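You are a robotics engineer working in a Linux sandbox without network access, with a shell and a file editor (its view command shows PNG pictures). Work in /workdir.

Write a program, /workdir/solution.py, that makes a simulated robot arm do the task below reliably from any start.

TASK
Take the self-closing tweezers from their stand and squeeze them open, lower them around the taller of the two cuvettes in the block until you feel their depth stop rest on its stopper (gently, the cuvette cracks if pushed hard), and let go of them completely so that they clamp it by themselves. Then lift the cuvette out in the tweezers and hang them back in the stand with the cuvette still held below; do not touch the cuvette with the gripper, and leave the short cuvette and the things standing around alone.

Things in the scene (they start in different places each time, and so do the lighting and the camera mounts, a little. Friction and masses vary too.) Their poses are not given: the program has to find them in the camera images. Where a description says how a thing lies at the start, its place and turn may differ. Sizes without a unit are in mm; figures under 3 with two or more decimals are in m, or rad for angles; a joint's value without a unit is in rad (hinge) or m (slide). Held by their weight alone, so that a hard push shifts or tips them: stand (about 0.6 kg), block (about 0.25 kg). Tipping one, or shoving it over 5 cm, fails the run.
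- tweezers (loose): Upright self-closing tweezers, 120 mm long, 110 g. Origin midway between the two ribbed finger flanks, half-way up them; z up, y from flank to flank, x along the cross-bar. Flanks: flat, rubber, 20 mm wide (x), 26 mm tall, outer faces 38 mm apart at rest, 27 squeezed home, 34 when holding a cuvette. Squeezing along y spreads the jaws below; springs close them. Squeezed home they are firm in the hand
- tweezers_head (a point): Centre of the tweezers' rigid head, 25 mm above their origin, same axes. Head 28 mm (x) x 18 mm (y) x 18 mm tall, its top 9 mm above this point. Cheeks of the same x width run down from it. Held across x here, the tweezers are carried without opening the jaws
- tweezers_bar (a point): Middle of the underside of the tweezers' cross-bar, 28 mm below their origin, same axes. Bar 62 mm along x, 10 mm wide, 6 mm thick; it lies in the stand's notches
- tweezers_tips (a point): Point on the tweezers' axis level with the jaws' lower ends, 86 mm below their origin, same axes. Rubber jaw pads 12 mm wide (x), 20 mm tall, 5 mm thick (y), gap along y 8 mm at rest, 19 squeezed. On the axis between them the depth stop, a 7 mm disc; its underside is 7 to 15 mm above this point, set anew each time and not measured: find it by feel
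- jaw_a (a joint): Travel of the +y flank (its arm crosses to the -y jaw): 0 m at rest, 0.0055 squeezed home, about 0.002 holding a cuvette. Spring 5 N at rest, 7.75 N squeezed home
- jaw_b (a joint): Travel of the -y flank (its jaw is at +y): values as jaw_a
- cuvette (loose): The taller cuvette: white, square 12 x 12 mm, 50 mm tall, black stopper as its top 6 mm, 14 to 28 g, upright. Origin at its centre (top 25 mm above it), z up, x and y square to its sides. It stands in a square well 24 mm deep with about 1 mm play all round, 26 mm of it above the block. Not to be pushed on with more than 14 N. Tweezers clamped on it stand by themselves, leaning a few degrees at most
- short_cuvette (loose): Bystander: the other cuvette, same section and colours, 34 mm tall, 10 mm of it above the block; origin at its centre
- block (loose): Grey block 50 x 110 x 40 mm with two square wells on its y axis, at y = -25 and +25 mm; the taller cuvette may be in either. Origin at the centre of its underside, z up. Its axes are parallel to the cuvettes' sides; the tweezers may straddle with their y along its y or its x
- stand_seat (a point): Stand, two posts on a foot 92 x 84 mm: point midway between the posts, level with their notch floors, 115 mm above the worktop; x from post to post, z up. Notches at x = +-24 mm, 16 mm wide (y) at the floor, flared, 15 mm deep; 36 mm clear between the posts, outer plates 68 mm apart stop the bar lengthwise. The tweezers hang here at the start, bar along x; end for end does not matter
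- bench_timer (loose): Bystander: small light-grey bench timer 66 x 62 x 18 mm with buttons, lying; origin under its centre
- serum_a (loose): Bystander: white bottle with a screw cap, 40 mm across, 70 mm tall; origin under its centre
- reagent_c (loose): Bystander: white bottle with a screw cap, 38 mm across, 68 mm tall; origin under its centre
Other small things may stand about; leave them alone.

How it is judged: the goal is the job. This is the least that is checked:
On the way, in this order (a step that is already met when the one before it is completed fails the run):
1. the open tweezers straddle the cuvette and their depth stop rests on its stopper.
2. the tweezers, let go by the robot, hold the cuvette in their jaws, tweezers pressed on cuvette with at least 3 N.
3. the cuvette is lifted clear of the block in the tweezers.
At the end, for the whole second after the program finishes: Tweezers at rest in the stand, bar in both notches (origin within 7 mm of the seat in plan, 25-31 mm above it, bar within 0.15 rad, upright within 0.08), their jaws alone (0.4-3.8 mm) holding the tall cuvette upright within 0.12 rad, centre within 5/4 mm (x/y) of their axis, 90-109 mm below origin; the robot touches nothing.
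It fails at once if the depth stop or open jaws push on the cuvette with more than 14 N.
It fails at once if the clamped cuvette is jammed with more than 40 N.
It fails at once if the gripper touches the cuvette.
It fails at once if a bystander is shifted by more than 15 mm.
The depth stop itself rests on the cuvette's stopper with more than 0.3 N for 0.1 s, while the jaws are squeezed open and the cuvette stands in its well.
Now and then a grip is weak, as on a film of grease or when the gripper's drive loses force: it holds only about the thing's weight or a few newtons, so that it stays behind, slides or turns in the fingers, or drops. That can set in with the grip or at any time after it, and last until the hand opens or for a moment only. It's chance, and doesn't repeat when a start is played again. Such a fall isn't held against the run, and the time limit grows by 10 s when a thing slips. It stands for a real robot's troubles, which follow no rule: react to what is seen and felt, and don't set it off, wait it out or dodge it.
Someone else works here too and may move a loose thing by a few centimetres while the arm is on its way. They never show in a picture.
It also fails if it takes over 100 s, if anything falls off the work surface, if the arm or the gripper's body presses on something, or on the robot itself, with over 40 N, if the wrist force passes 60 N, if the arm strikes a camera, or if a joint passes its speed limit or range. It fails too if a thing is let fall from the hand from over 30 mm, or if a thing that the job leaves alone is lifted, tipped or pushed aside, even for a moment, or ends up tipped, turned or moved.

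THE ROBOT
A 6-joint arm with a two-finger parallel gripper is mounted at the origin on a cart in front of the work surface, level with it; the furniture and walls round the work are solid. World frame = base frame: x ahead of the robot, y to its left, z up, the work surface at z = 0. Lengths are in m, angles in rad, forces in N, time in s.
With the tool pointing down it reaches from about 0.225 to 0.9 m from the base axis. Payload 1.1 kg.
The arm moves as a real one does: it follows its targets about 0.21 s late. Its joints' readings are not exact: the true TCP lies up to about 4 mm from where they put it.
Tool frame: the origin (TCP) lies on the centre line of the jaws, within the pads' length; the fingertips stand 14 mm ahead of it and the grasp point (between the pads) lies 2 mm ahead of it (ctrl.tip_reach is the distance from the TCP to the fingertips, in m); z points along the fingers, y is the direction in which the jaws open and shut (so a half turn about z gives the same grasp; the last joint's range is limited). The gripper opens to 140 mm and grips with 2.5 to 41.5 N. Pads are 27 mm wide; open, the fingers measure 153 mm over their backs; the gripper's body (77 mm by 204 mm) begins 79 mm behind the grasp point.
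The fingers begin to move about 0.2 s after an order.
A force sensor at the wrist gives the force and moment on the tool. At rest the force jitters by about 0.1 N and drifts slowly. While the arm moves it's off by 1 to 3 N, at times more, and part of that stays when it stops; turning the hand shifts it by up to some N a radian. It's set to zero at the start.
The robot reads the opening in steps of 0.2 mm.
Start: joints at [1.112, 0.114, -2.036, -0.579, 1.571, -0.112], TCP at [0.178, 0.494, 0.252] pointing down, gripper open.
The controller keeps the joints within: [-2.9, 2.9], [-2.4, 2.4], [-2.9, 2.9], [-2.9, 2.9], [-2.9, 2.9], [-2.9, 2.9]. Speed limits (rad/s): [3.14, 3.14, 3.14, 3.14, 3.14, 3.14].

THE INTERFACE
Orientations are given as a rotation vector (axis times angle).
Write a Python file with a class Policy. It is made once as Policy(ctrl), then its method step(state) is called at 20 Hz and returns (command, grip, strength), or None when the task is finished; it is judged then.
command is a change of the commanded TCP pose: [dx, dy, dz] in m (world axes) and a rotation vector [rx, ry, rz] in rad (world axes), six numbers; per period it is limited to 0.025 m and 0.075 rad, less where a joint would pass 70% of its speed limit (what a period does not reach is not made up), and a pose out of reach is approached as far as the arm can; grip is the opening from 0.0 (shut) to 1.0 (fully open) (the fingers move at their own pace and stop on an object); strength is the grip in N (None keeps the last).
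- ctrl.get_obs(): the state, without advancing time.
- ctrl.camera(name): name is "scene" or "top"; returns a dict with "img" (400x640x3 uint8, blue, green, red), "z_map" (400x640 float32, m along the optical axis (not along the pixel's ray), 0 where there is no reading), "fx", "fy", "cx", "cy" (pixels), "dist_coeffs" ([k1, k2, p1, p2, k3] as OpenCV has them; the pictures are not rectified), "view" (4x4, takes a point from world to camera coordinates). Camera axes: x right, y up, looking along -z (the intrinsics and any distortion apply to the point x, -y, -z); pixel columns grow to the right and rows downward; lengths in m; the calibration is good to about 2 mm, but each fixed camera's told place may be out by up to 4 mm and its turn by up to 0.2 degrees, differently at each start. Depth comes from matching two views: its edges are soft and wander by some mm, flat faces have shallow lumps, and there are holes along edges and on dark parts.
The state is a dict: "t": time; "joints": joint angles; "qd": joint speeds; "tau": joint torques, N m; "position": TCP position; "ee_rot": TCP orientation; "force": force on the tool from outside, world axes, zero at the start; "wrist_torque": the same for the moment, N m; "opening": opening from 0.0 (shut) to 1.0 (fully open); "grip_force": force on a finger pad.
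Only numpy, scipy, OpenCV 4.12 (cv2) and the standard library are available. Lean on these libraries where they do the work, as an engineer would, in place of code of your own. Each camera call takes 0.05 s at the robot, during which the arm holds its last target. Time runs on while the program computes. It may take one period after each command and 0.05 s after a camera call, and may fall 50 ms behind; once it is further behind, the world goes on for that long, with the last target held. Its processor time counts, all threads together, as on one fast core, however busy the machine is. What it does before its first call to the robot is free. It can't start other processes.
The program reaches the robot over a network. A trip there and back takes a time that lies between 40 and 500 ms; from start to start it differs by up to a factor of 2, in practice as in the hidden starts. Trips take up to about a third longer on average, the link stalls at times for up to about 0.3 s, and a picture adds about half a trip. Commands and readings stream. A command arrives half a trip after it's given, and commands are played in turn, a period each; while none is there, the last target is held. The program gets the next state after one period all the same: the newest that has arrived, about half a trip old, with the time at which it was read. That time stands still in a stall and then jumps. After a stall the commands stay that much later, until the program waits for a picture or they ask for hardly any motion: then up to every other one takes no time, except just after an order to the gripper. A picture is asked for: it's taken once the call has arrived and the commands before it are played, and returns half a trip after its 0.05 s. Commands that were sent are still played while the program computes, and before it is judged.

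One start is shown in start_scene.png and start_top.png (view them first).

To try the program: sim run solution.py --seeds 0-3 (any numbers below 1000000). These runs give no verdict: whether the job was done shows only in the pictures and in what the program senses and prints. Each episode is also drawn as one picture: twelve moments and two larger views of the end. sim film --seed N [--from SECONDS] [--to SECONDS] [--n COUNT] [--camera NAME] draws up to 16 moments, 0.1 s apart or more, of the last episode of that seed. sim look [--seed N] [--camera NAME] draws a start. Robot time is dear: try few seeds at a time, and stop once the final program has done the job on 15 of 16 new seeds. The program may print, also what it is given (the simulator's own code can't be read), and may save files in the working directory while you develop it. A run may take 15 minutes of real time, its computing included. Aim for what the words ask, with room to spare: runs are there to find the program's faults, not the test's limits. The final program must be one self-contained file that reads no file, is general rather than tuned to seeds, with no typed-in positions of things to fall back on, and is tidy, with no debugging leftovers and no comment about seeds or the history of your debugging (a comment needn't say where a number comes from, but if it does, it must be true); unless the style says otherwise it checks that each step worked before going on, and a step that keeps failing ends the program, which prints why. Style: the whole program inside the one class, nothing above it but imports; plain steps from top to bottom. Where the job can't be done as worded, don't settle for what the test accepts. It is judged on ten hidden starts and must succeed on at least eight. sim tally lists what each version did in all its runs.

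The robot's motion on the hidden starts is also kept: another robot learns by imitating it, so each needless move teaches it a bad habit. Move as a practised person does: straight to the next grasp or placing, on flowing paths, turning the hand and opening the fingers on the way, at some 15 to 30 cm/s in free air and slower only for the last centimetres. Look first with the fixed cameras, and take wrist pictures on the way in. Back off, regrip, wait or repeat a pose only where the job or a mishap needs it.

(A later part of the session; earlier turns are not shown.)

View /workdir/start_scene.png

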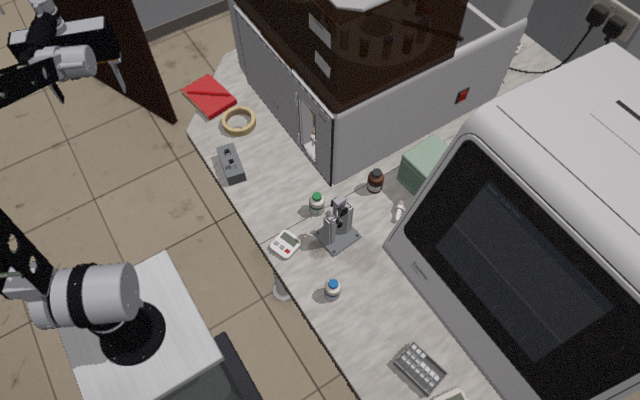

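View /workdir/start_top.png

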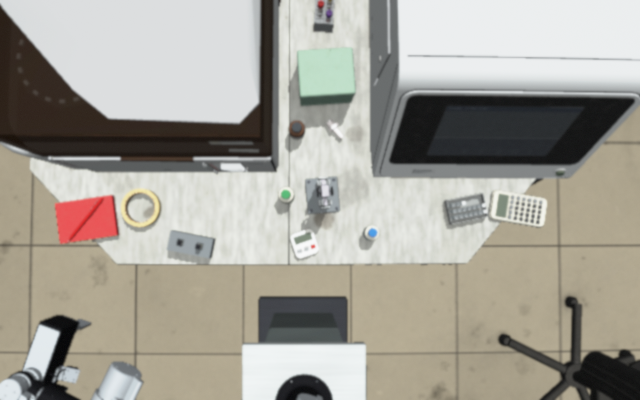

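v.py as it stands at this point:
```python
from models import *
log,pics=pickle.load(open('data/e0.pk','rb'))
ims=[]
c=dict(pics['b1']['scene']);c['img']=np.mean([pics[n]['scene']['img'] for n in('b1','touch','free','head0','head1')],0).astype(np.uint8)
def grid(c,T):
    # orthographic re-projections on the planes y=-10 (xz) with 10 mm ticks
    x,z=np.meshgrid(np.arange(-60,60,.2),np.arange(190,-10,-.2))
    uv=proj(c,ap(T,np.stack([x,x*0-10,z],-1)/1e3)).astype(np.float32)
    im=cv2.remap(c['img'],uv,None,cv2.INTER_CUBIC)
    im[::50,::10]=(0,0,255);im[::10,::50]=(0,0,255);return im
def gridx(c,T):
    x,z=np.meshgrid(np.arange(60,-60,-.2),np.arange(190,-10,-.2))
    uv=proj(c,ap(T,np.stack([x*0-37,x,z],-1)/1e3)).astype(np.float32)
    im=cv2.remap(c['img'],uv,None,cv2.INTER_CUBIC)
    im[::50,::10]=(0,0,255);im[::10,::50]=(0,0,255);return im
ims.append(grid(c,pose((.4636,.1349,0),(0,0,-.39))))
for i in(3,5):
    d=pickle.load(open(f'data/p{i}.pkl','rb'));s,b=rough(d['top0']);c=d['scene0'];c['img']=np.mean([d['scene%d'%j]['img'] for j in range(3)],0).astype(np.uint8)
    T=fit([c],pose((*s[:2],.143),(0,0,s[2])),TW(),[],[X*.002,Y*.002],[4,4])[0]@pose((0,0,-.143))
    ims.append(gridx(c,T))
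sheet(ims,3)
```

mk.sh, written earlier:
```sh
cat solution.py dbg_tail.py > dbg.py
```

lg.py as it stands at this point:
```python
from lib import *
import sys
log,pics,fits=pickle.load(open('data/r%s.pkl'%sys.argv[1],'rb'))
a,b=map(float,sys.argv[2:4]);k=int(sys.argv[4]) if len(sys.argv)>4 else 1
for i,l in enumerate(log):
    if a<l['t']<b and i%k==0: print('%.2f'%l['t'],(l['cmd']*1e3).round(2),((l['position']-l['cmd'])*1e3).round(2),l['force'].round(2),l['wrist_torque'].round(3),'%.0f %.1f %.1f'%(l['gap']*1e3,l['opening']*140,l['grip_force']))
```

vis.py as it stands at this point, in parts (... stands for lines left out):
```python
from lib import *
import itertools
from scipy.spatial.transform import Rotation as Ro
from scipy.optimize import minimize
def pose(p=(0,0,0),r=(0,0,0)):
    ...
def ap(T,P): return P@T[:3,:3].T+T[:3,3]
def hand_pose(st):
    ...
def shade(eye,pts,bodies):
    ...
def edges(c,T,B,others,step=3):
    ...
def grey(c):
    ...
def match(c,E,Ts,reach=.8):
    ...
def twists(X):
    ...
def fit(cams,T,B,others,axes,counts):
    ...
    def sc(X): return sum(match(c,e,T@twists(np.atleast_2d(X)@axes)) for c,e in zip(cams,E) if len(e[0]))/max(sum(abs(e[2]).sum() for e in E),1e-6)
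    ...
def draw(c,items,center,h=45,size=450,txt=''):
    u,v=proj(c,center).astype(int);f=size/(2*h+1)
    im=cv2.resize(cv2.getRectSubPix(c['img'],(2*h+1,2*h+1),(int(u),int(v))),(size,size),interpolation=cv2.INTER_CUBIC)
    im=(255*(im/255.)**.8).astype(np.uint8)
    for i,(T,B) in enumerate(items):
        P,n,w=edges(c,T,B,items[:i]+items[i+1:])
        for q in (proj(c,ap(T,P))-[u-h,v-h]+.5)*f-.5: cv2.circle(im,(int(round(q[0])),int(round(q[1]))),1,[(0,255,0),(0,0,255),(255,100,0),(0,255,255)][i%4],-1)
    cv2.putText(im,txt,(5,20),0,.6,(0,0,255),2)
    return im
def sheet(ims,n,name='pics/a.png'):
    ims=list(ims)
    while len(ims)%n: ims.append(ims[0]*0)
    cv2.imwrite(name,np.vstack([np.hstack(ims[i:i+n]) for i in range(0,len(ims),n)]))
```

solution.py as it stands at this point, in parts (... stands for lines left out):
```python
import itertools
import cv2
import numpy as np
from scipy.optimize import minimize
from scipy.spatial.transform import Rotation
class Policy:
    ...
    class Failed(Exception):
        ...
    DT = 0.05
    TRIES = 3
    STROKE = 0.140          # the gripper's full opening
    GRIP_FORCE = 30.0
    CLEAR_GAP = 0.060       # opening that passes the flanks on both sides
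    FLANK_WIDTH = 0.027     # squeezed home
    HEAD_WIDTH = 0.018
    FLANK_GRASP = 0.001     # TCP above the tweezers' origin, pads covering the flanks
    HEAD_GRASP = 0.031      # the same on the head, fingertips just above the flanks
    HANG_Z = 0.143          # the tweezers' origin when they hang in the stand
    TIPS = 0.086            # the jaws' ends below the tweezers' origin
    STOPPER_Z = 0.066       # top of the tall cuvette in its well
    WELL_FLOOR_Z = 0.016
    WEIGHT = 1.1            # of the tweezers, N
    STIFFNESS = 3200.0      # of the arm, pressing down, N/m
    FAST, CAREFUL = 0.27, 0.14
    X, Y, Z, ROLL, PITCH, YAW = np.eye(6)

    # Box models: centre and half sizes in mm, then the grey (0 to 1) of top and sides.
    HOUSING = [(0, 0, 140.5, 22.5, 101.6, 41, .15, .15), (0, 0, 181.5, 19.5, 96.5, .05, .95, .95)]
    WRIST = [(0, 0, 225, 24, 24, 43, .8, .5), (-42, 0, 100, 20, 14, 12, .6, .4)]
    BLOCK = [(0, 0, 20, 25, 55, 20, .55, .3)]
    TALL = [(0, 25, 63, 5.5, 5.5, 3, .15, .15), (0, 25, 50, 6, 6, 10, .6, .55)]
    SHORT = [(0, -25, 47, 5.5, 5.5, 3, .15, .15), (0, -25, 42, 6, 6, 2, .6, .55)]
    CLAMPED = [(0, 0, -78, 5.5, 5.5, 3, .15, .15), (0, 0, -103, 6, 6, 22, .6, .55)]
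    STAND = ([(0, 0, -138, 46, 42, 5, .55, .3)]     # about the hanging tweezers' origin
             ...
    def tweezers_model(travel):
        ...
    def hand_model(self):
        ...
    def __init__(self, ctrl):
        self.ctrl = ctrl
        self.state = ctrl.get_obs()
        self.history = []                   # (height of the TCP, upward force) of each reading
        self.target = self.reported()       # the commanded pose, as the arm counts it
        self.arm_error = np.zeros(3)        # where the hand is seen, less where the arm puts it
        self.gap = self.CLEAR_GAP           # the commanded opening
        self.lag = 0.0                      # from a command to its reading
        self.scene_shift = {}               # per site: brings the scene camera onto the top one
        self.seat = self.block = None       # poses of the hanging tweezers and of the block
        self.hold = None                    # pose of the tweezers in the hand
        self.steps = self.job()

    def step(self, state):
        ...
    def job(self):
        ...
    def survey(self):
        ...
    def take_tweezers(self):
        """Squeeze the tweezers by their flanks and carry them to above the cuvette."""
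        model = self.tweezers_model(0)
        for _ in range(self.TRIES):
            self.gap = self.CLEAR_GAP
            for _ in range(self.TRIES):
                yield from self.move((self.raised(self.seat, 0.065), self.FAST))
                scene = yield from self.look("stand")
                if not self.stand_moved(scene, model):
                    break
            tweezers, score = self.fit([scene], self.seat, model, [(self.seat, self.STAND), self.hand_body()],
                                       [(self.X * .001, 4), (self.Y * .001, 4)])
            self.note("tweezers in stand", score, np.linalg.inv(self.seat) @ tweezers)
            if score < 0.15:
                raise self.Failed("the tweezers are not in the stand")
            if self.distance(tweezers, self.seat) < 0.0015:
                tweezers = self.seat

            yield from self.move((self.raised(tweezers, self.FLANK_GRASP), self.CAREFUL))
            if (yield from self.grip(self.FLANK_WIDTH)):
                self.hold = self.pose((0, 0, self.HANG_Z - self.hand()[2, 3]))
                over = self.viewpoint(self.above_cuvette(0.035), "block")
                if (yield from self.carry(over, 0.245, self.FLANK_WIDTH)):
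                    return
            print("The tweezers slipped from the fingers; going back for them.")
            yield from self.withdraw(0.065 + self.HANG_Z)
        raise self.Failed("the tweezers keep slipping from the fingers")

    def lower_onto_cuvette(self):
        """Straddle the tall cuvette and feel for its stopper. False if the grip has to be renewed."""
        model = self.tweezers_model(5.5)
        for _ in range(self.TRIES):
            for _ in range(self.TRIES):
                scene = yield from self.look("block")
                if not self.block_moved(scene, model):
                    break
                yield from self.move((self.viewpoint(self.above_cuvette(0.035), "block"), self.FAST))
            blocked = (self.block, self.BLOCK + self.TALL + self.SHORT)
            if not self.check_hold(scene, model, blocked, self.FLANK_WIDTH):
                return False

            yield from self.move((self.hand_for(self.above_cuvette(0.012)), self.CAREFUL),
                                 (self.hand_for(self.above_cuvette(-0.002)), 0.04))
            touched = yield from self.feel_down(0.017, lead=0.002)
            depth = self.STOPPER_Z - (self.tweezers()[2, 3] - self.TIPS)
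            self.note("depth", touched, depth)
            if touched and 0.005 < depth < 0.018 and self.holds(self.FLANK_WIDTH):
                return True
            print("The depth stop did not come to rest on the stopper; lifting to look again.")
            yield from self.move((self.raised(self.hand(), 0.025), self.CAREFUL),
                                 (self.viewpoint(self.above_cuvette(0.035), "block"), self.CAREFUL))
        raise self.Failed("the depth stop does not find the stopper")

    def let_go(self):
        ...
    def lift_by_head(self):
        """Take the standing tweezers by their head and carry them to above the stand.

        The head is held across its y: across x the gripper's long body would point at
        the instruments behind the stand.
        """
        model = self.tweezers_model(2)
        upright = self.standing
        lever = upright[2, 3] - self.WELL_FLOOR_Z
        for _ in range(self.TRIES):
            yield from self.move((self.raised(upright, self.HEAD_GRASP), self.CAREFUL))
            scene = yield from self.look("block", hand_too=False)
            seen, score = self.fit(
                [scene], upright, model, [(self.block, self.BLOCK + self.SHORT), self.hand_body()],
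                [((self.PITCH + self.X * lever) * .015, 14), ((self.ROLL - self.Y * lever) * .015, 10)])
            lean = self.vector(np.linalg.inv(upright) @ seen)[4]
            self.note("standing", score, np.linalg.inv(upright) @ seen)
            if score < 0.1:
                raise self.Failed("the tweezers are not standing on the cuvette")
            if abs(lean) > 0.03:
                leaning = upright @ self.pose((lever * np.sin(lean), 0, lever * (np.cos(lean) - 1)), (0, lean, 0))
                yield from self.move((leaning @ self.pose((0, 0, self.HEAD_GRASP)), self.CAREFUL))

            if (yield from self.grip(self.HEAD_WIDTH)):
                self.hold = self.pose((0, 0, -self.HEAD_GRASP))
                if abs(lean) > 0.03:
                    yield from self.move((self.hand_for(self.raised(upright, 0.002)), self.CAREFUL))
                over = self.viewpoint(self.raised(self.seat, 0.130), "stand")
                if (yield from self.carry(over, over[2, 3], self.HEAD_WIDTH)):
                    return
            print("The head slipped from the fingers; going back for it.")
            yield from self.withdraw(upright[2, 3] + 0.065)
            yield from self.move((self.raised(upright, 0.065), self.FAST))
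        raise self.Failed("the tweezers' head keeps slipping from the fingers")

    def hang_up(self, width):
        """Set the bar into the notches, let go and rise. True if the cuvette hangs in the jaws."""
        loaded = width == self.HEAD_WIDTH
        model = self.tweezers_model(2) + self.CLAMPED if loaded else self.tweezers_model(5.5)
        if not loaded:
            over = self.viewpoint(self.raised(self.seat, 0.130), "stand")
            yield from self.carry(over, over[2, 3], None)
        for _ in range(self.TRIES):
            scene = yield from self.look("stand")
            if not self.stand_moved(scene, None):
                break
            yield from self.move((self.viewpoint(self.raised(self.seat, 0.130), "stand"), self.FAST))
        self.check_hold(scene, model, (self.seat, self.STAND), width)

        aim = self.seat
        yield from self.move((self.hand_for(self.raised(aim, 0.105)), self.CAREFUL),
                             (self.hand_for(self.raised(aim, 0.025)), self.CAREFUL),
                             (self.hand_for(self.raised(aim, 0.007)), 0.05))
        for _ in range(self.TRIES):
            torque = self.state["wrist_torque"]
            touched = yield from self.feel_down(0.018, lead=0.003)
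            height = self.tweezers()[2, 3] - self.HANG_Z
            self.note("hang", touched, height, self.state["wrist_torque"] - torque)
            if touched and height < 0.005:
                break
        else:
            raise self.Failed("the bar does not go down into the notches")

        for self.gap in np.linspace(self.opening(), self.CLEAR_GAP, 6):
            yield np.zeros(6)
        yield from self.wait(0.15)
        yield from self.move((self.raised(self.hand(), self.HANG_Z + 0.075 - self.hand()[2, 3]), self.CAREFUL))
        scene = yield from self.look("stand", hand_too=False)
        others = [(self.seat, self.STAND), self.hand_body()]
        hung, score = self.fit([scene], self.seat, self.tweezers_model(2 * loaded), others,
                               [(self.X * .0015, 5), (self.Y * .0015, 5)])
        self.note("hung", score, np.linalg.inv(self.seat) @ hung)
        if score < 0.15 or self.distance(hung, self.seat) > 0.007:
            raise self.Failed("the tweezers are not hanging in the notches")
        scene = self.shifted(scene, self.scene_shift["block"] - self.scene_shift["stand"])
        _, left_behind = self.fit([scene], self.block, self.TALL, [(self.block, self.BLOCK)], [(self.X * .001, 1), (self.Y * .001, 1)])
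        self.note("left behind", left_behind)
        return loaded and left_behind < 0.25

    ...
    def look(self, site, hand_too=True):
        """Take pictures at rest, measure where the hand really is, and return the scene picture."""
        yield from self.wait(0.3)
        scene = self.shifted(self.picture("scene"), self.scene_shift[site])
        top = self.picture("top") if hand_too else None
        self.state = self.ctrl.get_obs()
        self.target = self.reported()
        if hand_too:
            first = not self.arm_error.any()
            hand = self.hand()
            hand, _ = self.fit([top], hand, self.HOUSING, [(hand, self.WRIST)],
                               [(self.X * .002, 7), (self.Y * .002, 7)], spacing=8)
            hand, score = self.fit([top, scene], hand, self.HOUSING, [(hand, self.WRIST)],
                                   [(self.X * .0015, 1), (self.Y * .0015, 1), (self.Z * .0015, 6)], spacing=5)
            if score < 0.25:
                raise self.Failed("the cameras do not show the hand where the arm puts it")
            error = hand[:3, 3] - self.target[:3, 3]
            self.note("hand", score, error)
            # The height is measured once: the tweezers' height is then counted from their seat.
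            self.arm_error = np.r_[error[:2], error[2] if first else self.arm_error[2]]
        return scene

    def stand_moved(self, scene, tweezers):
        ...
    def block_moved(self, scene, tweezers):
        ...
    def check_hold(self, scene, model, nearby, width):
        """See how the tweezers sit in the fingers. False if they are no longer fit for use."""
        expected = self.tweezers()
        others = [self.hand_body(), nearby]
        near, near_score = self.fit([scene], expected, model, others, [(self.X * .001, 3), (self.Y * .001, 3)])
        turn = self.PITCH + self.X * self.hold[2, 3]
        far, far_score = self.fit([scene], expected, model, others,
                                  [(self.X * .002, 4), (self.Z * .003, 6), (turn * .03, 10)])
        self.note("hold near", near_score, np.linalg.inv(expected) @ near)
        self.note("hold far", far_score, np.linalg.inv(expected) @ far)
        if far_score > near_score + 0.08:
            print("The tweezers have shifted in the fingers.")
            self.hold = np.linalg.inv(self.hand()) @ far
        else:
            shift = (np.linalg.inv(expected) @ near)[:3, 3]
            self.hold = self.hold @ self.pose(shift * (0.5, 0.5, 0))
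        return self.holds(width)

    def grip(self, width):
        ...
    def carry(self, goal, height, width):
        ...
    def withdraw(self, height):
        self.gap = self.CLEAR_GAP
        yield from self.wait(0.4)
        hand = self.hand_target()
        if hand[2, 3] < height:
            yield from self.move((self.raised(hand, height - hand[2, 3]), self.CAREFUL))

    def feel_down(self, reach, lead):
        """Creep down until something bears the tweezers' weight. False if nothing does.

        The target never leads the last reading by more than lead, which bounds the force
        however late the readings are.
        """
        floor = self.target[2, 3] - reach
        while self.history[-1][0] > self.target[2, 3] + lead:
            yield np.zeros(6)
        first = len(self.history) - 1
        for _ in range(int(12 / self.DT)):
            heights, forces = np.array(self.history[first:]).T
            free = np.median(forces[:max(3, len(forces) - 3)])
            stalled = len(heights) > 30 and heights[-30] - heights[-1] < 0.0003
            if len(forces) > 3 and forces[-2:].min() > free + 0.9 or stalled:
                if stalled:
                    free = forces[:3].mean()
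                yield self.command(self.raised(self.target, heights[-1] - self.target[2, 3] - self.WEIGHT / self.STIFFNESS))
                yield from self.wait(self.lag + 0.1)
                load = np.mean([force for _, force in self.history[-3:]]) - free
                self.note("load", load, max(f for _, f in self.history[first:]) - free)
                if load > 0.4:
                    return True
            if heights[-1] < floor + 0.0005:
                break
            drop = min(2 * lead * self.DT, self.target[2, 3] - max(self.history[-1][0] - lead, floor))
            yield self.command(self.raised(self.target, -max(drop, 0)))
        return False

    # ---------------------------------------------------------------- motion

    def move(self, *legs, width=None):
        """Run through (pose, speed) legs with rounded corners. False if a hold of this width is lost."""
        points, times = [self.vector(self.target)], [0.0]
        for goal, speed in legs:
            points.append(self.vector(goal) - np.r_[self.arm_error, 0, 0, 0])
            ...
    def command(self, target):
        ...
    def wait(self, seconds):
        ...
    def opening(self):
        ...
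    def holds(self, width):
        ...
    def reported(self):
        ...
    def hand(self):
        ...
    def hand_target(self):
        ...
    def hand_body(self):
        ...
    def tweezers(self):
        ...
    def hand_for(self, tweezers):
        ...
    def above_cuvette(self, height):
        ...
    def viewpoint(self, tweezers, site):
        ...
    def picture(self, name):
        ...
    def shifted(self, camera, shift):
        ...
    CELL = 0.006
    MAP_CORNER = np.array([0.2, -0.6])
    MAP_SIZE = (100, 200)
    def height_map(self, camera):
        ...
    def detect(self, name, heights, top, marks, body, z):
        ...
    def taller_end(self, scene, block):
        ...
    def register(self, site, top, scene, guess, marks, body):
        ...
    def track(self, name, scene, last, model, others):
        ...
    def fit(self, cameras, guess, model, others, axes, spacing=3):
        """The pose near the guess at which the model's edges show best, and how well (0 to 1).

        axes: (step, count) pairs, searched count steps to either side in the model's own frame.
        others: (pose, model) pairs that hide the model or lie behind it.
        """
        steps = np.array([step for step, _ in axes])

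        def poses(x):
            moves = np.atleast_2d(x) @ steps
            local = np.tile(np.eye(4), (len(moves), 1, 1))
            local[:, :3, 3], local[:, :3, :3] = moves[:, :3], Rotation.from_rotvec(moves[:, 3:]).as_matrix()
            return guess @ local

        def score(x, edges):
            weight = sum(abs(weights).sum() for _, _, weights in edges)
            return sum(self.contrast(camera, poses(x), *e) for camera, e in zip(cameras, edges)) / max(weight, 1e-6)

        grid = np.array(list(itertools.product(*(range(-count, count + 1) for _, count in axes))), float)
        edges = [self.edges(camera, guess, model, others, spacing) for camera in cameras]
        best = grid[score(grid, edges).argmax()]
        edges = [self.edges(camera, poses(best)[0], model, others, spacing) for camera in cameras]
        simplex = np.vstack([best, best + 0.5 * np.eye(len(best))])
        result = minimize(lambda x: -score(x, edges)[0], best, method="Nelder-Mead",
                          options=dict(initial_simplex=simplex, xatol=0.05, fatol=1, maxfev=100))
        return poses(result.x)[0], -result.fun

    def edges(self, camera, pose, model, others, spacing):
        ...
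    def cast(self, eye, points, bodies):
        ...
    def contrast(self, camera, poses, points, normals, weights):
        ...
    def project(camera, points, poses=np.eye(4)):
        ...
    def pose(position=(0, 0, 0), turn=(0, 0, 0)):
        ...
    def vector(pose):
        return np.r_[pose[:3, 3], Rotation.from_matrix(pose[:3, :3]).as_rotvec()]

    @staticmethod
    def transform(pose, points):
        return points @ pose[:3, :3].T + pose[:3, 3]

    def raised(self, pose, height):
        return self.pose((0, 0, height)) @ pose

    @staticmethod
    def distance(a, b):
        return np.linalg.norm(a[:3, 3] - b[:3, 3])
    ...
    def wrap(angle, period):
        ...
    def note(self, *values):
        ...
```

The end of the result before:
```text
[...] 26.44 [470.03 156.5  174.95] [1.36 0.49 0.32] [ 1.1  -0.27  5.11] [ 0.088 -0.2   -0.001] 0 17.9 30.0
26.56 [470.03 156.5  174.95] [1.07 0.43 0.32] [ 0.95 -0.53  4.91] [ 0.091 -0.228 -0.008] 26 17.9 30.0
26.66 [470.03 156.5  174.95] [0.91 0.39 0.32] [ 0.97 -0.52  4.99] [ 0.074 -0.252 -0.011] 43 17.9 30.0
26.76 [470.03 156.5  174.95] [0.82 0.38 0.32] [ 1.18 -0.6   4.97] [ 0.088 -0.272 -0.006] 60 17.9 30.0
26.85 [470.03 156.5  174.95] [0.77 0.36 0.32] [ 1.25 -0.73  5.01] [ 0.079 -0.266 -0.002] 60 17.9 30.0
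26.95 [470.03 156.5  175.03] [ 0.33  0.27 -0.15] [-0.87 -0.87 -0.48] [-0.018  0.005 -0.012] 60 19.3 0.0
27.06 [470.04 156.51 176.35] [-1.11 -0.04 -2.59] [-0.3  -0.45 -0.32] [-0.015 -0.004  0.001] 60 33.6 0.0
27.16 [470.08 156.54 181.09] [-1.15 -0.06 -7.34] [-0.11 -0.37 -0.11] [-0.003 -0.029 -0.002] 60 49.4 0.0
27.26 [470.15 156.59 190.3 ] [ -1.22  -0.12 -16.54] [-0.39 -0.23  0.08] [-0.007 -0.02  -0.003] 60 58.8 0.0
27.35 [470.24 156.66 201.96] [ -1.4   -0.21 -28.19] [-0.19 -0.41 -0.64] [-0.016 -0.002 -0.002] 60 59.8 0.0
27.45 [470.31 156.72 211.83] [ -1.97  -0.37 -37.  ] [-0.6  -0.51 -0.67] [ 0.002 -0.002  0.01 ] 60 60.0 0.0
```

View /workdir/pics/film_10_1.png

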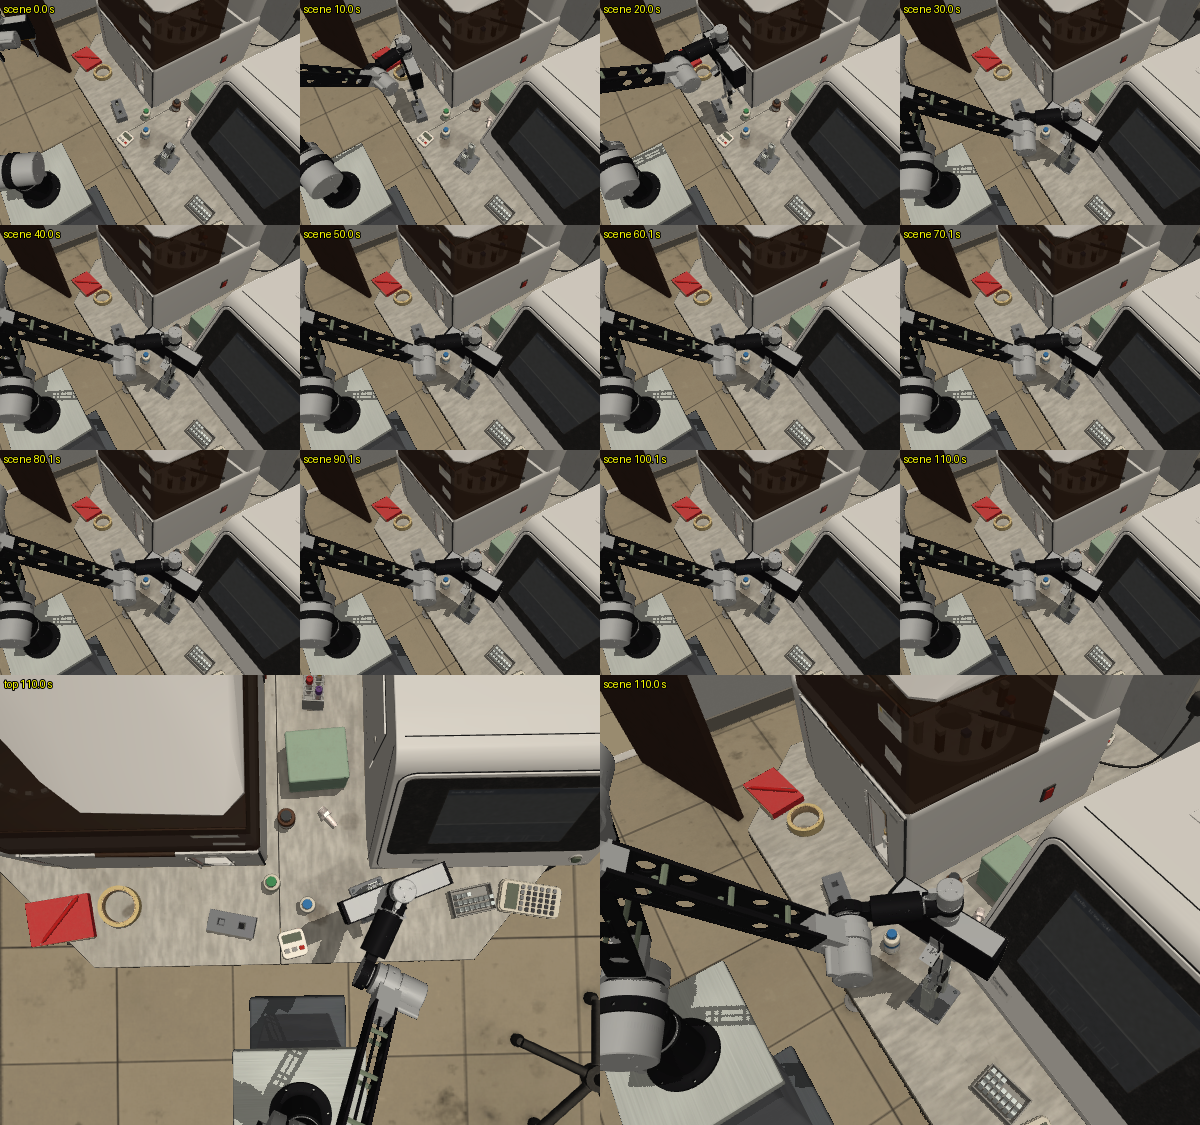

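```bash
cd /workdir; cat > an.py <<'E'
import pickle,numpy as np,cv2,sys
from solution import Policy
np.set_printoptions(precision=1,suppress=True,linewidth=170)
P=Policy.__new__(Policy)
def load(k):
    log,pics,fits=pickle.load(open('data/r%s.pkl'%k,'rb'))
    for c in pics:
        c['grey']=cv2.resize(cv2.GaussianBlur(c['img'].mean(2,dtype=np.float32),(0,0),.6),None,fx=3,fy=3,interpolation=cv2.INTER_CUBIC)
    for f in fits: f['cams']=[dict(pics[i],view=v) for i,v in f['cams'] if i<len(pics)]
    return log,pics,fits
def draw(c,T,B,others,center,h=36,size=450,txt=''):
    u,v=P.project(c,center[None])[0].astype(int);f=size/(2*h+1)
    im=cv2.resize(cv2.getRectSubPix(c['img'],(2*h+1,2*h+1),(int(u),int(v))),(size,size),interpolation=cv2.INTER_CUBIC)
    im=(255*(im/255.)**.8).astype(np.uint8)
    p,n,w=P.edges(c,T,B,others,3)
    for q in (P.project(c,P.transform(T,p))-[u-h,v-h]+.5)*f-.5: cv2.circle(im,(int(round(q[0])),int(round(q[1]))),1,(0,255,0),-1)
    cv2.putText(im,txt,(5,20),0,.6,(0,0,255),2);return im
def sheet(ims,n,name='pics/a.png'):
    while len(ims)%n: ims.append(ims[0]*0)
    cv2.imwrite(name,np.vstack([np.hstack(ims[i:i+n]) for i in range(0,len(ims),n)]))
E
cat > v.py <<'E'
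from an import *
ims=[]
for k in sys.argv[1:]:
    log,pics,fits=load(k);n=0
    for f in fits:
        if f['by']=='look' and len(f['cams'])==2 and n<3:
            n+=1;T=f['res'][0];o=[]
            for c in f['cams']:
                for M in(P.HOUSING,):
                    r=P.fit([c],T,M,f['others'],[(P.X*.001,2),(P.Y*.001,2),(P.YAW*.01,1)]);o.append(P.vector(np.linalg.inv(T)@r[0])[[0,1,5]]*1e3)
                ims.append(draw(c,T,P.HOUSING,f['others'],P.transform(T,np.array([0,0,.12])),72))
            r=P.fit(f['cams'],T,P.HOUSING,f['others'],[(P.X*.001,1),(P.Y*.001,1),(P.Z*.001,1),(P.YAW*.01,0),(P.ROLL*.01,1),(P.PITCH*.01,1)])
            print(k,T[:3,3]*1e3,*o,P.vector(np.linalg.inv(T)@r[0])*1e3)
sheet(ims[:12],4)
E
python3 v.py 14748 19667
```

View /workdir/pics/a.png

```text
14748 [471.6 134.8 208.6] [-0.3 -0.1  7.5] [ 0.4 -0.5 -0.7] [-0.1  0.9  1.2  8.4 -0.7  7.1]
14748 [ 446.1 -272.9  190.8] [-0.5  1.3  2.5] [ 0.1 -0.7  7.1] [  0.5  -1.9  -0.2 -13.1  -3.3   2.8]
14748 [467.5 133.1 303.7] [-0.8  0.3  7.6] [ 0.7 -0.5  0.3] [ 0.   1.2  0.7  8.3 -2.2 10.8]
19667 [477.7 162.2 207.3] [0.3 0.  7.7] [-1.  -0.  13.4] [-0.1  1.8  0.3 11.3  0.5  3.3]
19667 [ 555.1 -111.6  189.2] [-0.2  0.5  8.1] [-0.5 -0.4 12.7] [  4.2   0.4  -1.    0.7 -23.4   9. ]
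19667 [473.3 160.  304.5] [-0.2  0.   8.4] [-0.1 -0.9 12. ] [-0.1  1.6  0.5 10.8 -1.2 11.1]
```

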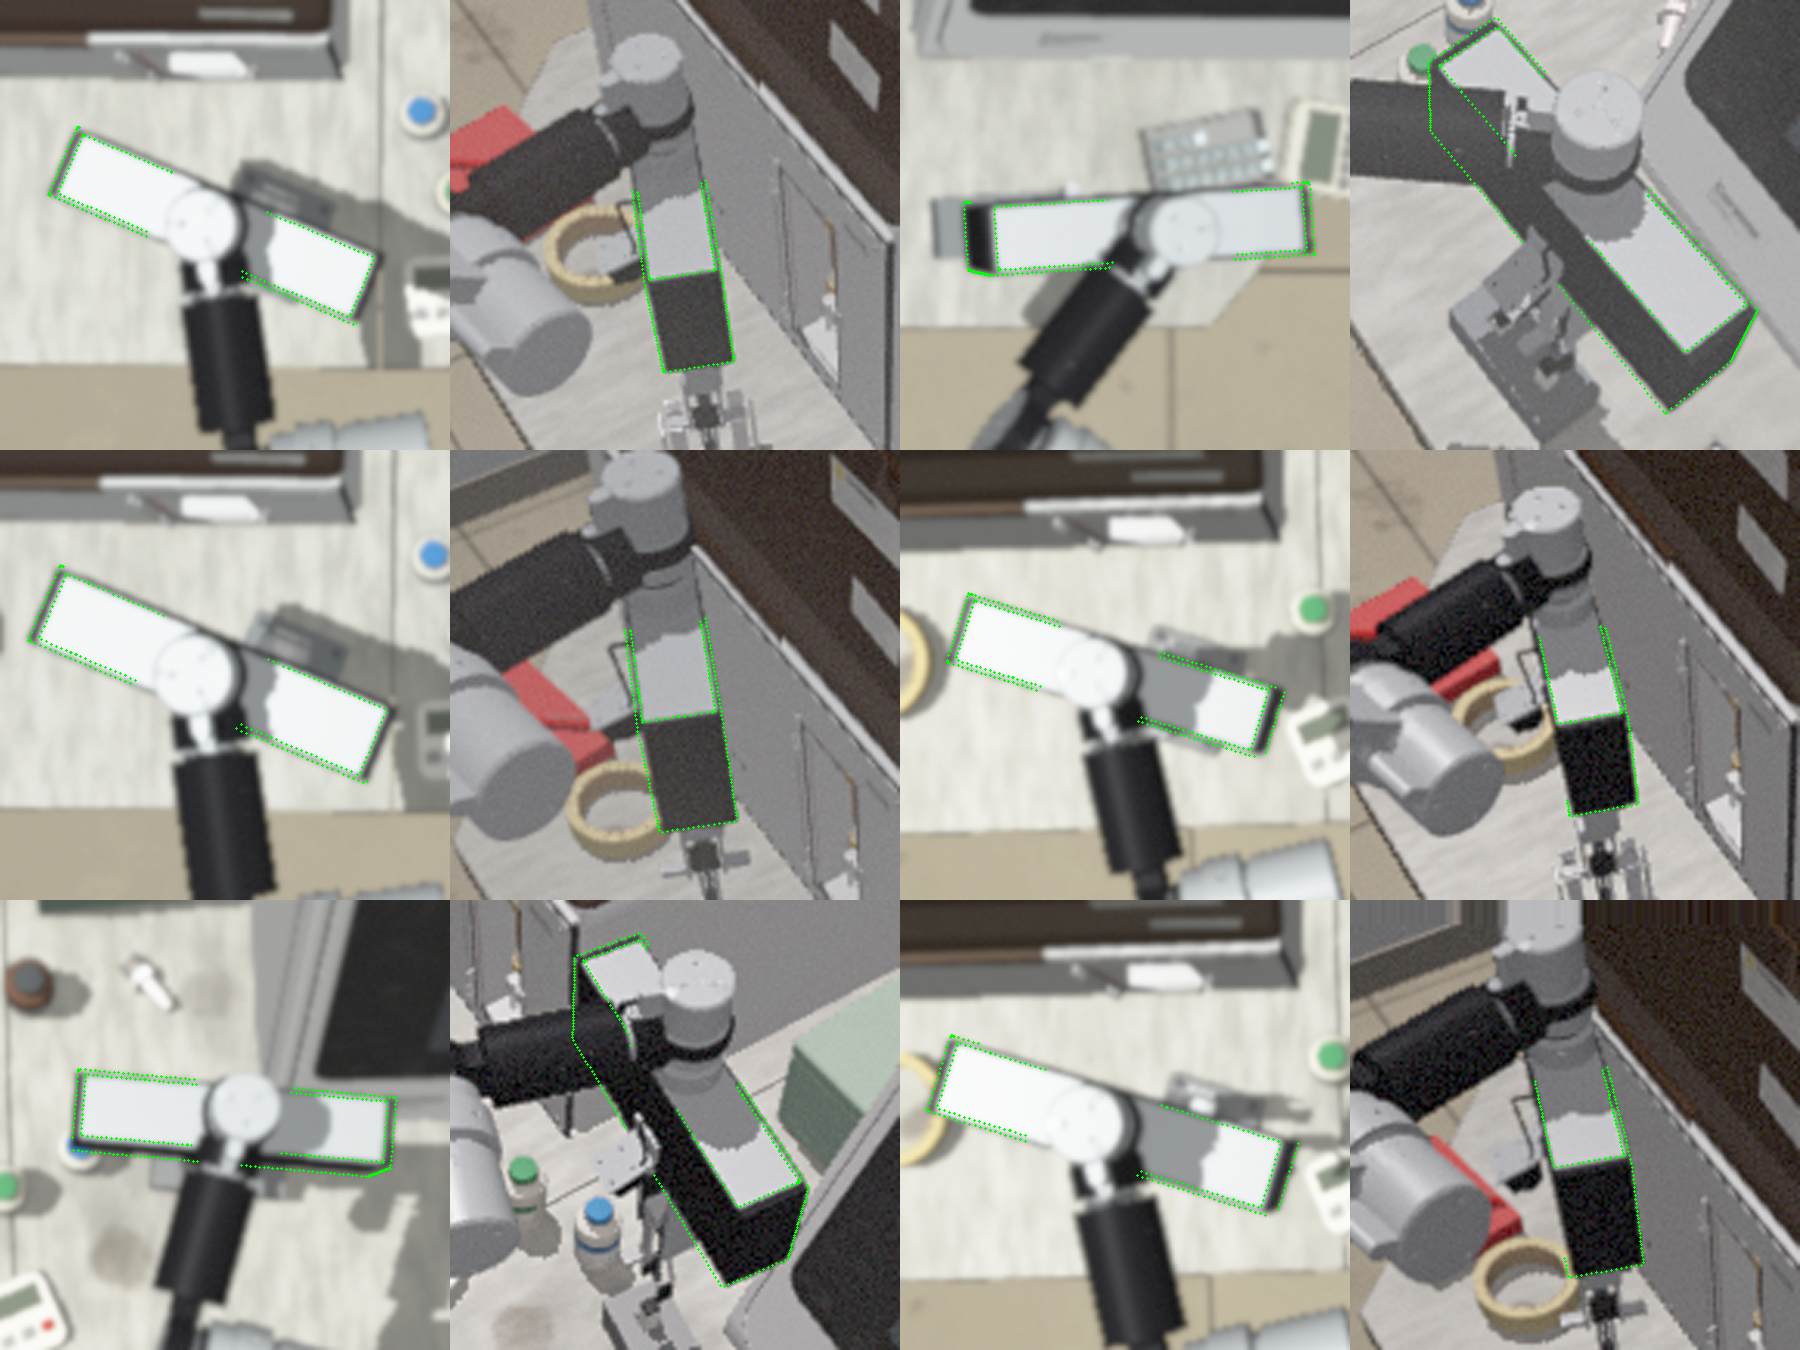

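```bash
cd /workdir; python3 - <<'E'
import re
s=open('solution.py').read()
a=s.index('    def feel_down'); b=s.index('    # ---------------------------------------------------------------- motion')
s=s[:a]+'''    def feel_down(self, reach):
        """Creep down until something bears the tweezers, then take the load off. False if nothing does.

        The target never leads the last reading by more than LEAD, which bounds the force
        however late the readings are.
        """
        floor = self.target[2, 3] - reach
        for _ in range(round((self.lag + 0.2) / self.DT)):
            if self.history[-1][0] > self.target[2, 3] + self.LEAD:
                yield np.zeros(6)
        first, free = len(self.history) - 1, self.rest_force
        while self.history[-1][0] > floor + 0.0005:
            heights, forces = np.array(self.history[first:]).T
            if len(forces) > 4:
                free = np.median(forces[:-2])
            stalled = len(heights) > 30 and heights[-30] - heights[-1] < 0.0003
            if stalled or forces[-2:].min() > free + (0.9 if len(forces) > 4 else 3.0):
                touch = len(self.history) - 2
                # Friction in the joints keeps the load on unless the target first goes past the contact.
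                yield self.command(self.at_height(self.target, heights[-1] + 0.001))
                yield from self.wait(0.25)
                yield self.command(self.at_height(self.target, heights[-1]))
                yield from self.wait(self.lag - 0.2)
                peak = np.median(np.sort([force for _, force in self.history[touch:]])[-3:]) - free
                self.note("peak", peak, free - self.rest_force)
                if stalled or peak > 1.6:
                    self.free = free
                    return True
                first = len(self.history) - 1
            lowest = max(self.history[-1][0] - self.LEAD, self.target[2, 3] - self.CREEP * self.DT, floor)
            yield self.command(self.at_height(self.target, min(lowest, self.target[2, 3])))
        return False

'''+s[b:]
s=s.replace('''    WEIGHT = 1.1            # of the tweezers, N
    STIFFNESS = 3200.0      # of the arm, pressing down, N/m
    FAST, CAREFUL = 0.27, 0.14
''','''    LEAD = 0.002            # the arm presses with about 3 N per mm that its target leads it
    FAST, CAREFUL, CREEP = 0.27, 0.14, 0.004
''')
s=s.replace('''    def raised(self''','''    def at_height(self, pose, height):
        return self.raised(pose, height - pose[2, 3])

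    def raised(self''')
s=s.replace('''        self.target = self.reported()
        if hand_too''','''        self.target = self.reported()
        self.rest_force = self.state["force"][2]
        if hand_too''')
s=s.replace('''method="Nelder-Mead",
''','''method="Nelder-Mead",
                          bounds=[(-count - 1, count + 1) for _, count in axes],
''')
s=s.replace('''            yield from self.move((self.hand_for(self.above_cuvette(0.012)), self.CAREFUL),
                                 (self.hand_for(self.above_cuvette(-0.002)), 0.04))
            touched = yield from self.feel_down(0.017, lead=0.002)''','''            yield from self.move((self.hand_for(self.above_cuvette(0.012)), self.CAREFUL),
                                 (self.hand_for(self.above_cuvette(self.doubt - 0.002)), 0.04))
            touched = yield from self.feel_down(0.017 + 2 * self.doubt)''')
s=s.replace("0.005 < depth < 0.018 and","depth > 0.005 - self.doubt and")
s=s.replace('''        if far_score > near_score + 0.08:
            print("The tweezers have shifted in the fingers.")
            self.hold = np.linalg.inv(self.hand()) @ far
        else:
            shift = (np.linalg.inv(expected) @ near)[:3, 3]
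            self.hold = self.hold @ self.pose(shift * (0.5, 0.5, 0))
''','''        slid = (expected[2, 3] - far[2, 3] > 0.0055) and far_score > near_score - 0.02
        if slid or far_score > near_score + 0.08:
            print("The tweezers have shifted in the fingers.")
            self.hold = np.linalg.inv(self.hand()) @ far
            self.doubt = 0.004
        else:
            shift = (np.linalg.inv(expected) @ near)[:3, 3]
            self.hold = self.hold @ self.pose(0.8 * shift)
''')
s=s.replace('''self.HANG_Z - self.hand()[2, 3]))
''','''self.HANG_Z - self.hand()[2, 3]))
                self.doubt = 0.0
''')
s=s.replace('''            if abs(lean) > 0.03:
                leaning = upright @ self.pose((lever * np.sin(lean), 0, lever * (np.cos(lean) - 1)), (0, lean, 0))
''','''            leaning = upright @ self.pose((lever * np.sin(lean), 0, lever * (np.cos(lean) - 1)), (0, lean, 0))
            if abs(lean) > 0.04:
''')
s=s.replace('''                self.hold = self.pose((0, 0, -self.HEAD_GRASP))
                if abs(lean) > 0.03:''','''                self.hold = np.linalg.inv(self.hand()) @ leaning
                self.hold[1, 3] = 0.0
                if abs(lean) > 0.04:''')
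s=s.replace('''self.raised(aim, 0.007)), 0.05))
        for _ in range(self.TRIES):
            torque = self.state["wrist_torque"]
            touched = yield from self.feel_down(0.018, lead=0.003)
            height = self.tweezers()[2, 3] - self.HANG_Z
            self.note("hang", touched, height, self.state["wrist_torque"] - torque)
            if touched and height < 0.005:
                break
        else:
''','''self.raised(aim, 0.005 + self.doubt)), 0.05))
        touched = yield from self.feel_down(0.014 + 2 * self.doubt)
        height = self.tweezers()[2, 3] - self.HANG_Z
        self.note("hang", touched, height)
        if not touched or height > 0.006 + self.doubt:
''')
s=s.replace('''        self.gap = self.CLEAR_GAP
        yield from self.wait(0.3)
''','''        self.gap = self.CLEAR_GAP
        self.note("load at release", np.mean([f for _, f in self.history[-4:]]) - self.free)
        yield from self.wait(0.3)
''')
open('solution.py','w').write(s)
E
sh mk.sh; sim run dbg.py --seeds 1-6 | grep -v -e detect -e ends -e register -e drawn
```

```text
seed 1: ran (29.66 s, 0.89 s of it while the program computed)
  peaks (forces smoothed over 0.04 s; joint_speed as a share of its limit): {'wrist_N': 5.68, 'joint_speed': 0.31}
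  printed:
    5.2 hand 0.4186 (-1.0 6.1 -0.5)
    5.2 track stand 0.2142 [0.5 0.5 0.0 | 0.000 0.000 0.019] 0.2149 [0.5 0.5 0.0 | 0.000 0.000 0.019]
    5.2 tweezers in stand 0.3001 [0.3 0.3 0.0 | 0.000 0.000 -0.000]
    10.8 hand 0.5058 (-1.9 5.1 -1.2)
    10.8 track block 0.4273 [-0.0 -0.2 0.0 | 0.000 0.000 -0.008] 0.4282 [0.0 -0.1 0.0 | 0.000 0.000 -0.008]
    10.8 hold near 0.464 [0.6 2.4 0.0 | -0.000 0.000 0.000]
    10.8 hold far 0.4684 [2.3 0.0 2.9 | 0.000 0.032 0.000]
    15.0 peak 5.704 0.2651
    15.0 depth 1 0.009209
    15.6 load at release 0.7137
    17.3 standing 0.3533 [-0.1 0.0 0.0 | -0.000 -0.001 0.000]
    21.8 hand 0.396 (-1.4 6.2 0.4)
    21.8 track stand 0.1787 [-0.2 0.5 0.0 | 0.000 0.000 0.012] 0.1802 [-0.2 0.4 0.0 | 0.000 0.000 0.012]
    21.8 hold near 0.4239 [1.6 -0.3 0.0 | -0.000 0.000 -0.000]
    21.8 hold far 0.424 [2.3 0.0 -1.3 | -0.000 -0.001 -0.000]
    26.3 peak 6.638 -0.2797
    26.3 hang 1 1.623e-05
    28.3 hung 0.2995 [-1.1 -1.7 0.0 | 0.000 0.000 -0.000]
    28.3 left behind 0.02099
    Done: the tweezers hang in the stand and hold the tall cuvette.
    key 6118
seed 2: ran (28.51 s, 1.26 s of it while the program computed)
  peaks (forces smoothed over 0.04 s; joint_speed as a share of its limit): {'wrist_N': 4.79, 'joint_speed': 0.22}
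  printed:
    4.0 hand 0.4404 (3.8 2.5 -1.4)
    4.0 track stand 0.3178 [-0.3 0.3 0.0 | 0.000 0.000 0.006] 0.3103 [-0.3 0.2 0.0 | 0.000 0.000 0.006]
    4.0 tweezers in stand 0.3712 [-0.2 0.0 0.0 | 0.000 0.000 -0.000]
    9.5 hand 0.4986 (4.4 0.5 -1.1)
    9.5 track block 0.4773 [0.2 -0.1 0.0 | 0.000 0.000 0.001] 0.4767 [0.2 -0.0 0.0 | 0.000 0.000 -0.000]
    9.5 hold near 0.4664 [-0.9 -1.2 0.0 | 0.000 -0.000 -0.000]
    9.5 hold far 0.4682 [0.1 0.0 -2.7 | -0.000 0.004 0.000]
    14.2 peak 5.571 0.07268
    14.2 depth 1 0.01123
    14.9 load at release 1.781
    16.5 standing 0.3133 [1.0 -1.7 0.0 | 0.014 0.008 -0.000]
    20.6 hand 0.4258 (4.2 1.6 -1.5)
    20.6 track stand 0.294 [-0.5 -0.0 0.0 | 0.000 0.000 0.003] 0.2854 [-0.5 -0.1 0.0 | 0.000 0.000 0.002]
    20.6 hold near 0.4123 [-0.0 0.2 0.0 | 0.000 -0.000 -0.000]
    20.6 hold far 0.4133 [-0.3 0.0 0.2 | -0.000 -0.007 0.000]
    25.2 peak 2.76 0.6665
    25.2 hang 1 -0.0006415
    27.1 hung 0.3704 [-1.3 1.6 0.0 | 0.000 0.000 -0.000]
    27.1 left behind 0.07356
    Done: the tweezers hang in the stand and hold the tall cuvette.
    key 19667
seed 3: ran (32.72 s, 0.98 s of it while the program computed)
  peaks (forces smoothed over 0.04 s; joint_speed as a share of its limit): {'wrist_N': 7.3, 'joint_speed': 0.26}
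  printed:
    5.4 hand 0.457 (2.3 -1.6 -1.8)
    5.4 track stand 0.1921 [0.5 0.7 0.0 | 0.000 0.000 0.006] 0.1915 [0.4 0.6 0.0 | 0.000 0.000 0.006]
    5.4 tweezers in stand 0.2198 [-0.6 -0.7 0.0 | 0.000 0.000 0.000]
    11.4 hand 0.5004 (0.8 -1.3 -2.8)
    11.4 track block 0.2153 [-0.4 0.1 0.0 | 0.000 0.000 -0.003] 0.2198 [-0.4 0.1 0.0 | 0.000 0.000 -0.003]
    11.4 hold near 0.35 [-0.4 1.1 -0.0 | 0.000 -0.000 -0.000]
    11.4 hold far 0.332 [1.6 -0.0 1.3 | 0.000 0.035 0.000]
    17.4 peak 6.923 0.07321
    17.4 depth 1 0.01478
    18.0 load at release 1.401
    19.8 standing 0.3336 [-0.3 10.6 0.0 | -0.087 -0.002 0.000]
    24.5 hand 0.4622 (1.7 -1.0 -0.6)
    24.5 track stand 0.1761 [0.8 0.6 0.0 | 0.000 0.000 -0.003] 0.1758 [0.8 0.6 0.0 | 0.000 0.000 -0.002]
    24.5 hold near 0.3328 [1.3 -0.4 0.0 | 0.000 0.000 0.000]
    24.5 hold far 0.3341 [1.5 0.0 -1.2 | 0.000 -0.006 0.000]
    29.3 peak 7.987 -0.217
    29.3 hang 1 -2.827e-05
    31.3 hung 0.1985 [-0.1 -2.5 0.0 | 0.000 0.000 0.000]
    31.3 left behind -0.01903
    Done: the tweezers hang in the stand and hold the tall cuvette.
    key 12196
seed 4: ran (31.51 s, 1.02 s of it while the program computed)
  peaks (forces smoothed over 0.04 s; joint_speed as a share of its limit): {'wrist_N': 6.51, 'joint_speed': 0.27}
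  printed:
    4.5 hand 0.4272 (-2.4 1.4 1.6)
    4.5 track stand 0.2637 [-0.2 1.0 0.0 | 0.000 0.000 0.009] 0.2653 [-0.2 1.0 0.0 | 0.000 0.000 0.008]
    4.5 tweezers in stand 0.3379 [-0.1 0.8 0.0 | 0.000 0.000 -0.000]
    10.2 hand 0.4702 (-2.7 2.6 0.8)
    10.2 track block 0.4241 [-0.2 0.1 0.0 | 0.000 0.000 0.011] 0.4213 [-0.3 0.2 0.0 | 0.000 0.000 0.013]
    10.2 hold near 0.388 [-0.3 -0.0 0.0 | 0.000 0.000 0.000]
    10.2 hold far 0.3882 [-0.2 -0.0 -0.1 | 0.000 -0.000 -0.000]
    16.3 peak 7.748 0.02632
    16.3 depth 1 0.01448
    16.9 load at release 0.9723
    18.8 standing 0.2582 [0.9 -2.2 0.0 | 0.018 0.008 -0.000]
    23.2 hand 0.4453 (-2.2 1.1 0.6)
    23.2 track stand 0.2329 [-0.4 1.0 0.0 | 0.000 0.000 -0.009] 0.2331 [-0.4 1.3 0.0 | 0.000 0.000 -0.007]
    23.2 hold near 0.4052 [-0.8 2.0 0.0 | -0.000 -0.000 -0.000]
    23.2 hold far 0.4103 [-1.0 0.0 2.3 | 0.000 -0.003 -0.000]
    28.0 peak 7.792 0.1491
    28.0 hang 1 0.0001196
    30.1 hung 0.3117 [-0.4 -0.4 0.0 | 0.000 0.000 -0.000]
    30.1 left behind 0.1041
    Done: the tweezers hang in the stand and hold the tall cuvette.
    key 10843
seed 5: ran (31.77 s, 0.92 s of it while the program computed)
  peaks (forces smoothed over 0.04 s; joint_speed as a share of its limit): {'wrist_N': 6.97, 'joint_speed': 0.27}
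  printed:
    5.7 hand 0.4842 (-0.3 2.5 0.5)
    5.7 track stand 0.302 [0.2 0.4 0.0 | 0.000 0.000 0.000] 0.3021 [0.2 0.4 0.0 | 0.000 0.000 0.000]
    5.7 tweezers in stand 0.3656 [0.0 0.0 0.0 | 0.000 0.000 0.000]
    11.6 hand 0.5324 (1.0 0.6 -0.4)
    11.6 track block 0.4023 [1.0 0.5 0.0 | 0.000 0.000 0.003] 0.3991 [0.8 0.4 0.0 | 0.000 0.000 -0.002]
    11.6 hold near 0.3758 [-1.4 1.2 0.0 | 0.000 -0.000 -0.000]
    11.6 hold far 0.3766 [-1.1 -0.0 1.5 | 0.000 0.001 -0.000]
    16.2 peak 8.052 -0.05526
    16.2 depth 1 0.009098
    16.8 load at release 2.902
    18.6 standing 0.3311 [-0.3 -1.9 0.0 | 0.015 -0.002 0.000]
    23.4 hand 0.4831 (0.1 2.8 0.6)
    23.4 track stand 0.2875 [-0.1 0.7 0.0 | 0.000 0.000 -0.007] 0.2903 [-0.1 0.7 0.0 | 0.000 0.000 -0.007]
    23.4 hold near 0.4206 [0.9 -1.2 0.0 | -0.000 0.000 -0.000]
    23.4 hold far 0.4221 [2.0 0.0 -3.4 | -0.000 0.004 -0.000]
    28.3 peak 7.114 0.2217
    28.3 hang 1 -2.028e-05
    30.4 hung 0.3253 [0.6 -1.5 0.0 | 0.000 0.000 0.000]
    30.4 left behind -0.02969
    Done: the tweezers hang in the stand and hold the tall cuvette.
    key 10929
seed 6: ran (61.56 s, 1.51 s of it while the program computed)
  peaks (forces smoothed over 0.04 s; joint_speed as a share of its limit): {'wrist_N': 6.65, 'joint_speed': 0.2}
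  printed:
    4.1 hand 0.4549 (0.4 0.3 -0.3)
    4.1 track stand 0.3177 [0.2 0.2 0.0 | 0.000 0.000 -0.003] 0.3164 [0.2 0.2 0.0 | 0.000 0.000 -0.005]
    4.1 tweezers in stand 0.3826 [0.3 1.1 0.0 | 0.000 0.000 -0.000]
    10.2 hand 0.4815 (2.3 -1.0 1.6)
    10.2 track block 0.4823 [0.3 -0.4 0.0 | 0.000 0.000 -0.010] 0.4825 [0.3 -0.3 0.0 | 0.000 0.000 -0.008]
    10.2 hold near 0.3838 [-0.3 0.4 -0.0 | -0.000 -0.000 0.000]
    10.2 hold far 0.3848 [-0.5 0.0 1.2 | 0.000 0.007 0.000]
    14.6 peak 7.195 -0.005882
    14.6 depth 1 0.008
    15.2 load at release 1.043
    17.0 standing 0.2858 [0.6 -0.6 0.0 | 0.005 0.005 -0.000]
    21.8 hand 0.4696 (0.3 -0.8 0.7)
    21.8 track stand 0.303 [0.1 0.0 0.0 | 0.000 0.000 0.003] 0.3036 [0.1 0.1 0.0 | 0.000 0.000 0.004]
    21.8 hold near 0.4551 [-0.6 -0.7 0.0 | -0.000 -0.000 0.000]
    21.8 hold far 0.4608 [-0.6 0.0 -0.9 | 0.000 -0.008 -0.000]
    26.6 peak 5.035 -0.2663
    26.6 hang 1 -0.0007733
    28.7 hung 0.3671 [-0.0 2.3 0.0 | 0.000 0.000 -0.000]
    28.7 left behind 0.2602
    30.3 hand 0.4611 (0.8 -0.5 0.9)
    30.3 track stand 0.3072 [-0.0 0.6 0.0 | 0.000 0.000 -0.002] 0.3072 [-0.0 0.6 0.0 | 0.000 0.000 -0.000]
    30.3 tweezers in stand 0.3954 [0.0 2.6 0.0 | 0.000 0.000 -0.000]
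    36.3 hand 0.4811 (2.2 -1.0 1.7)
    36.3 track block 0.469 [0.3 -0.1 0.0 | 0.000 0.000 -0.007] 0.4678 [0.3 -0.2 0.0 | 0.000 0.000 -0.007]
    36.3 hold near 0.3822 [-0.2 0.3 -0.0 | -0.000 0.000 -0.000]
    36.3 hold far 0.3825 [-0.5 0.0 1.1 | 0.000 0.002 -0.000]
    42.5 depth 0 0.01857
    The depth stop did not come to rest on the stopper; lifting to look again.
    44.6 hand 0.4809 (2.2 -1.1 -0.2)
    44.6 track block 0.464 [0.1 -0.3 0.0 | 0.000 0.000 -0.010] 0.467 [0.1 -0.3 0.0 | 0.000 0.000 -0.009]
    44.6 hold near 0.3859 [-0.9 -0.4 -0.0 | -0.000 0.000 -0.000]
    44.6 hold far 0.3911 [-0.4 0.0 -1.7 | 0.000 0.009 -0.000]
    50.8 depth 0 0.01864
    The depth stop did not come to rest on the stopper; lifting to look again.
    52.8 hand 0.483 (2.2 -1.3 -0.0)
    52.8 track block 0.4668 [0.2 -0.2 0.0 | 0.000 0.000 -0.006] 0.4698 [0.2 -0.3 0.0 | 0.000 0.000 -0.011]
    52.8 hold near 0.3691 [-0.0 0.0 0.0 | 0.000 -0.000 0.000]
    52.8 hold far 0.3712 [0.2 -0.0 -0.2 | -0.000 0.008 0.000]
    59.1 depth 0 0.01851
    The depth stop did not come to rest on the stopper; lifting to look again.
    Stopped: the depth stop does not find the stopper
    key 16566
6 run
```

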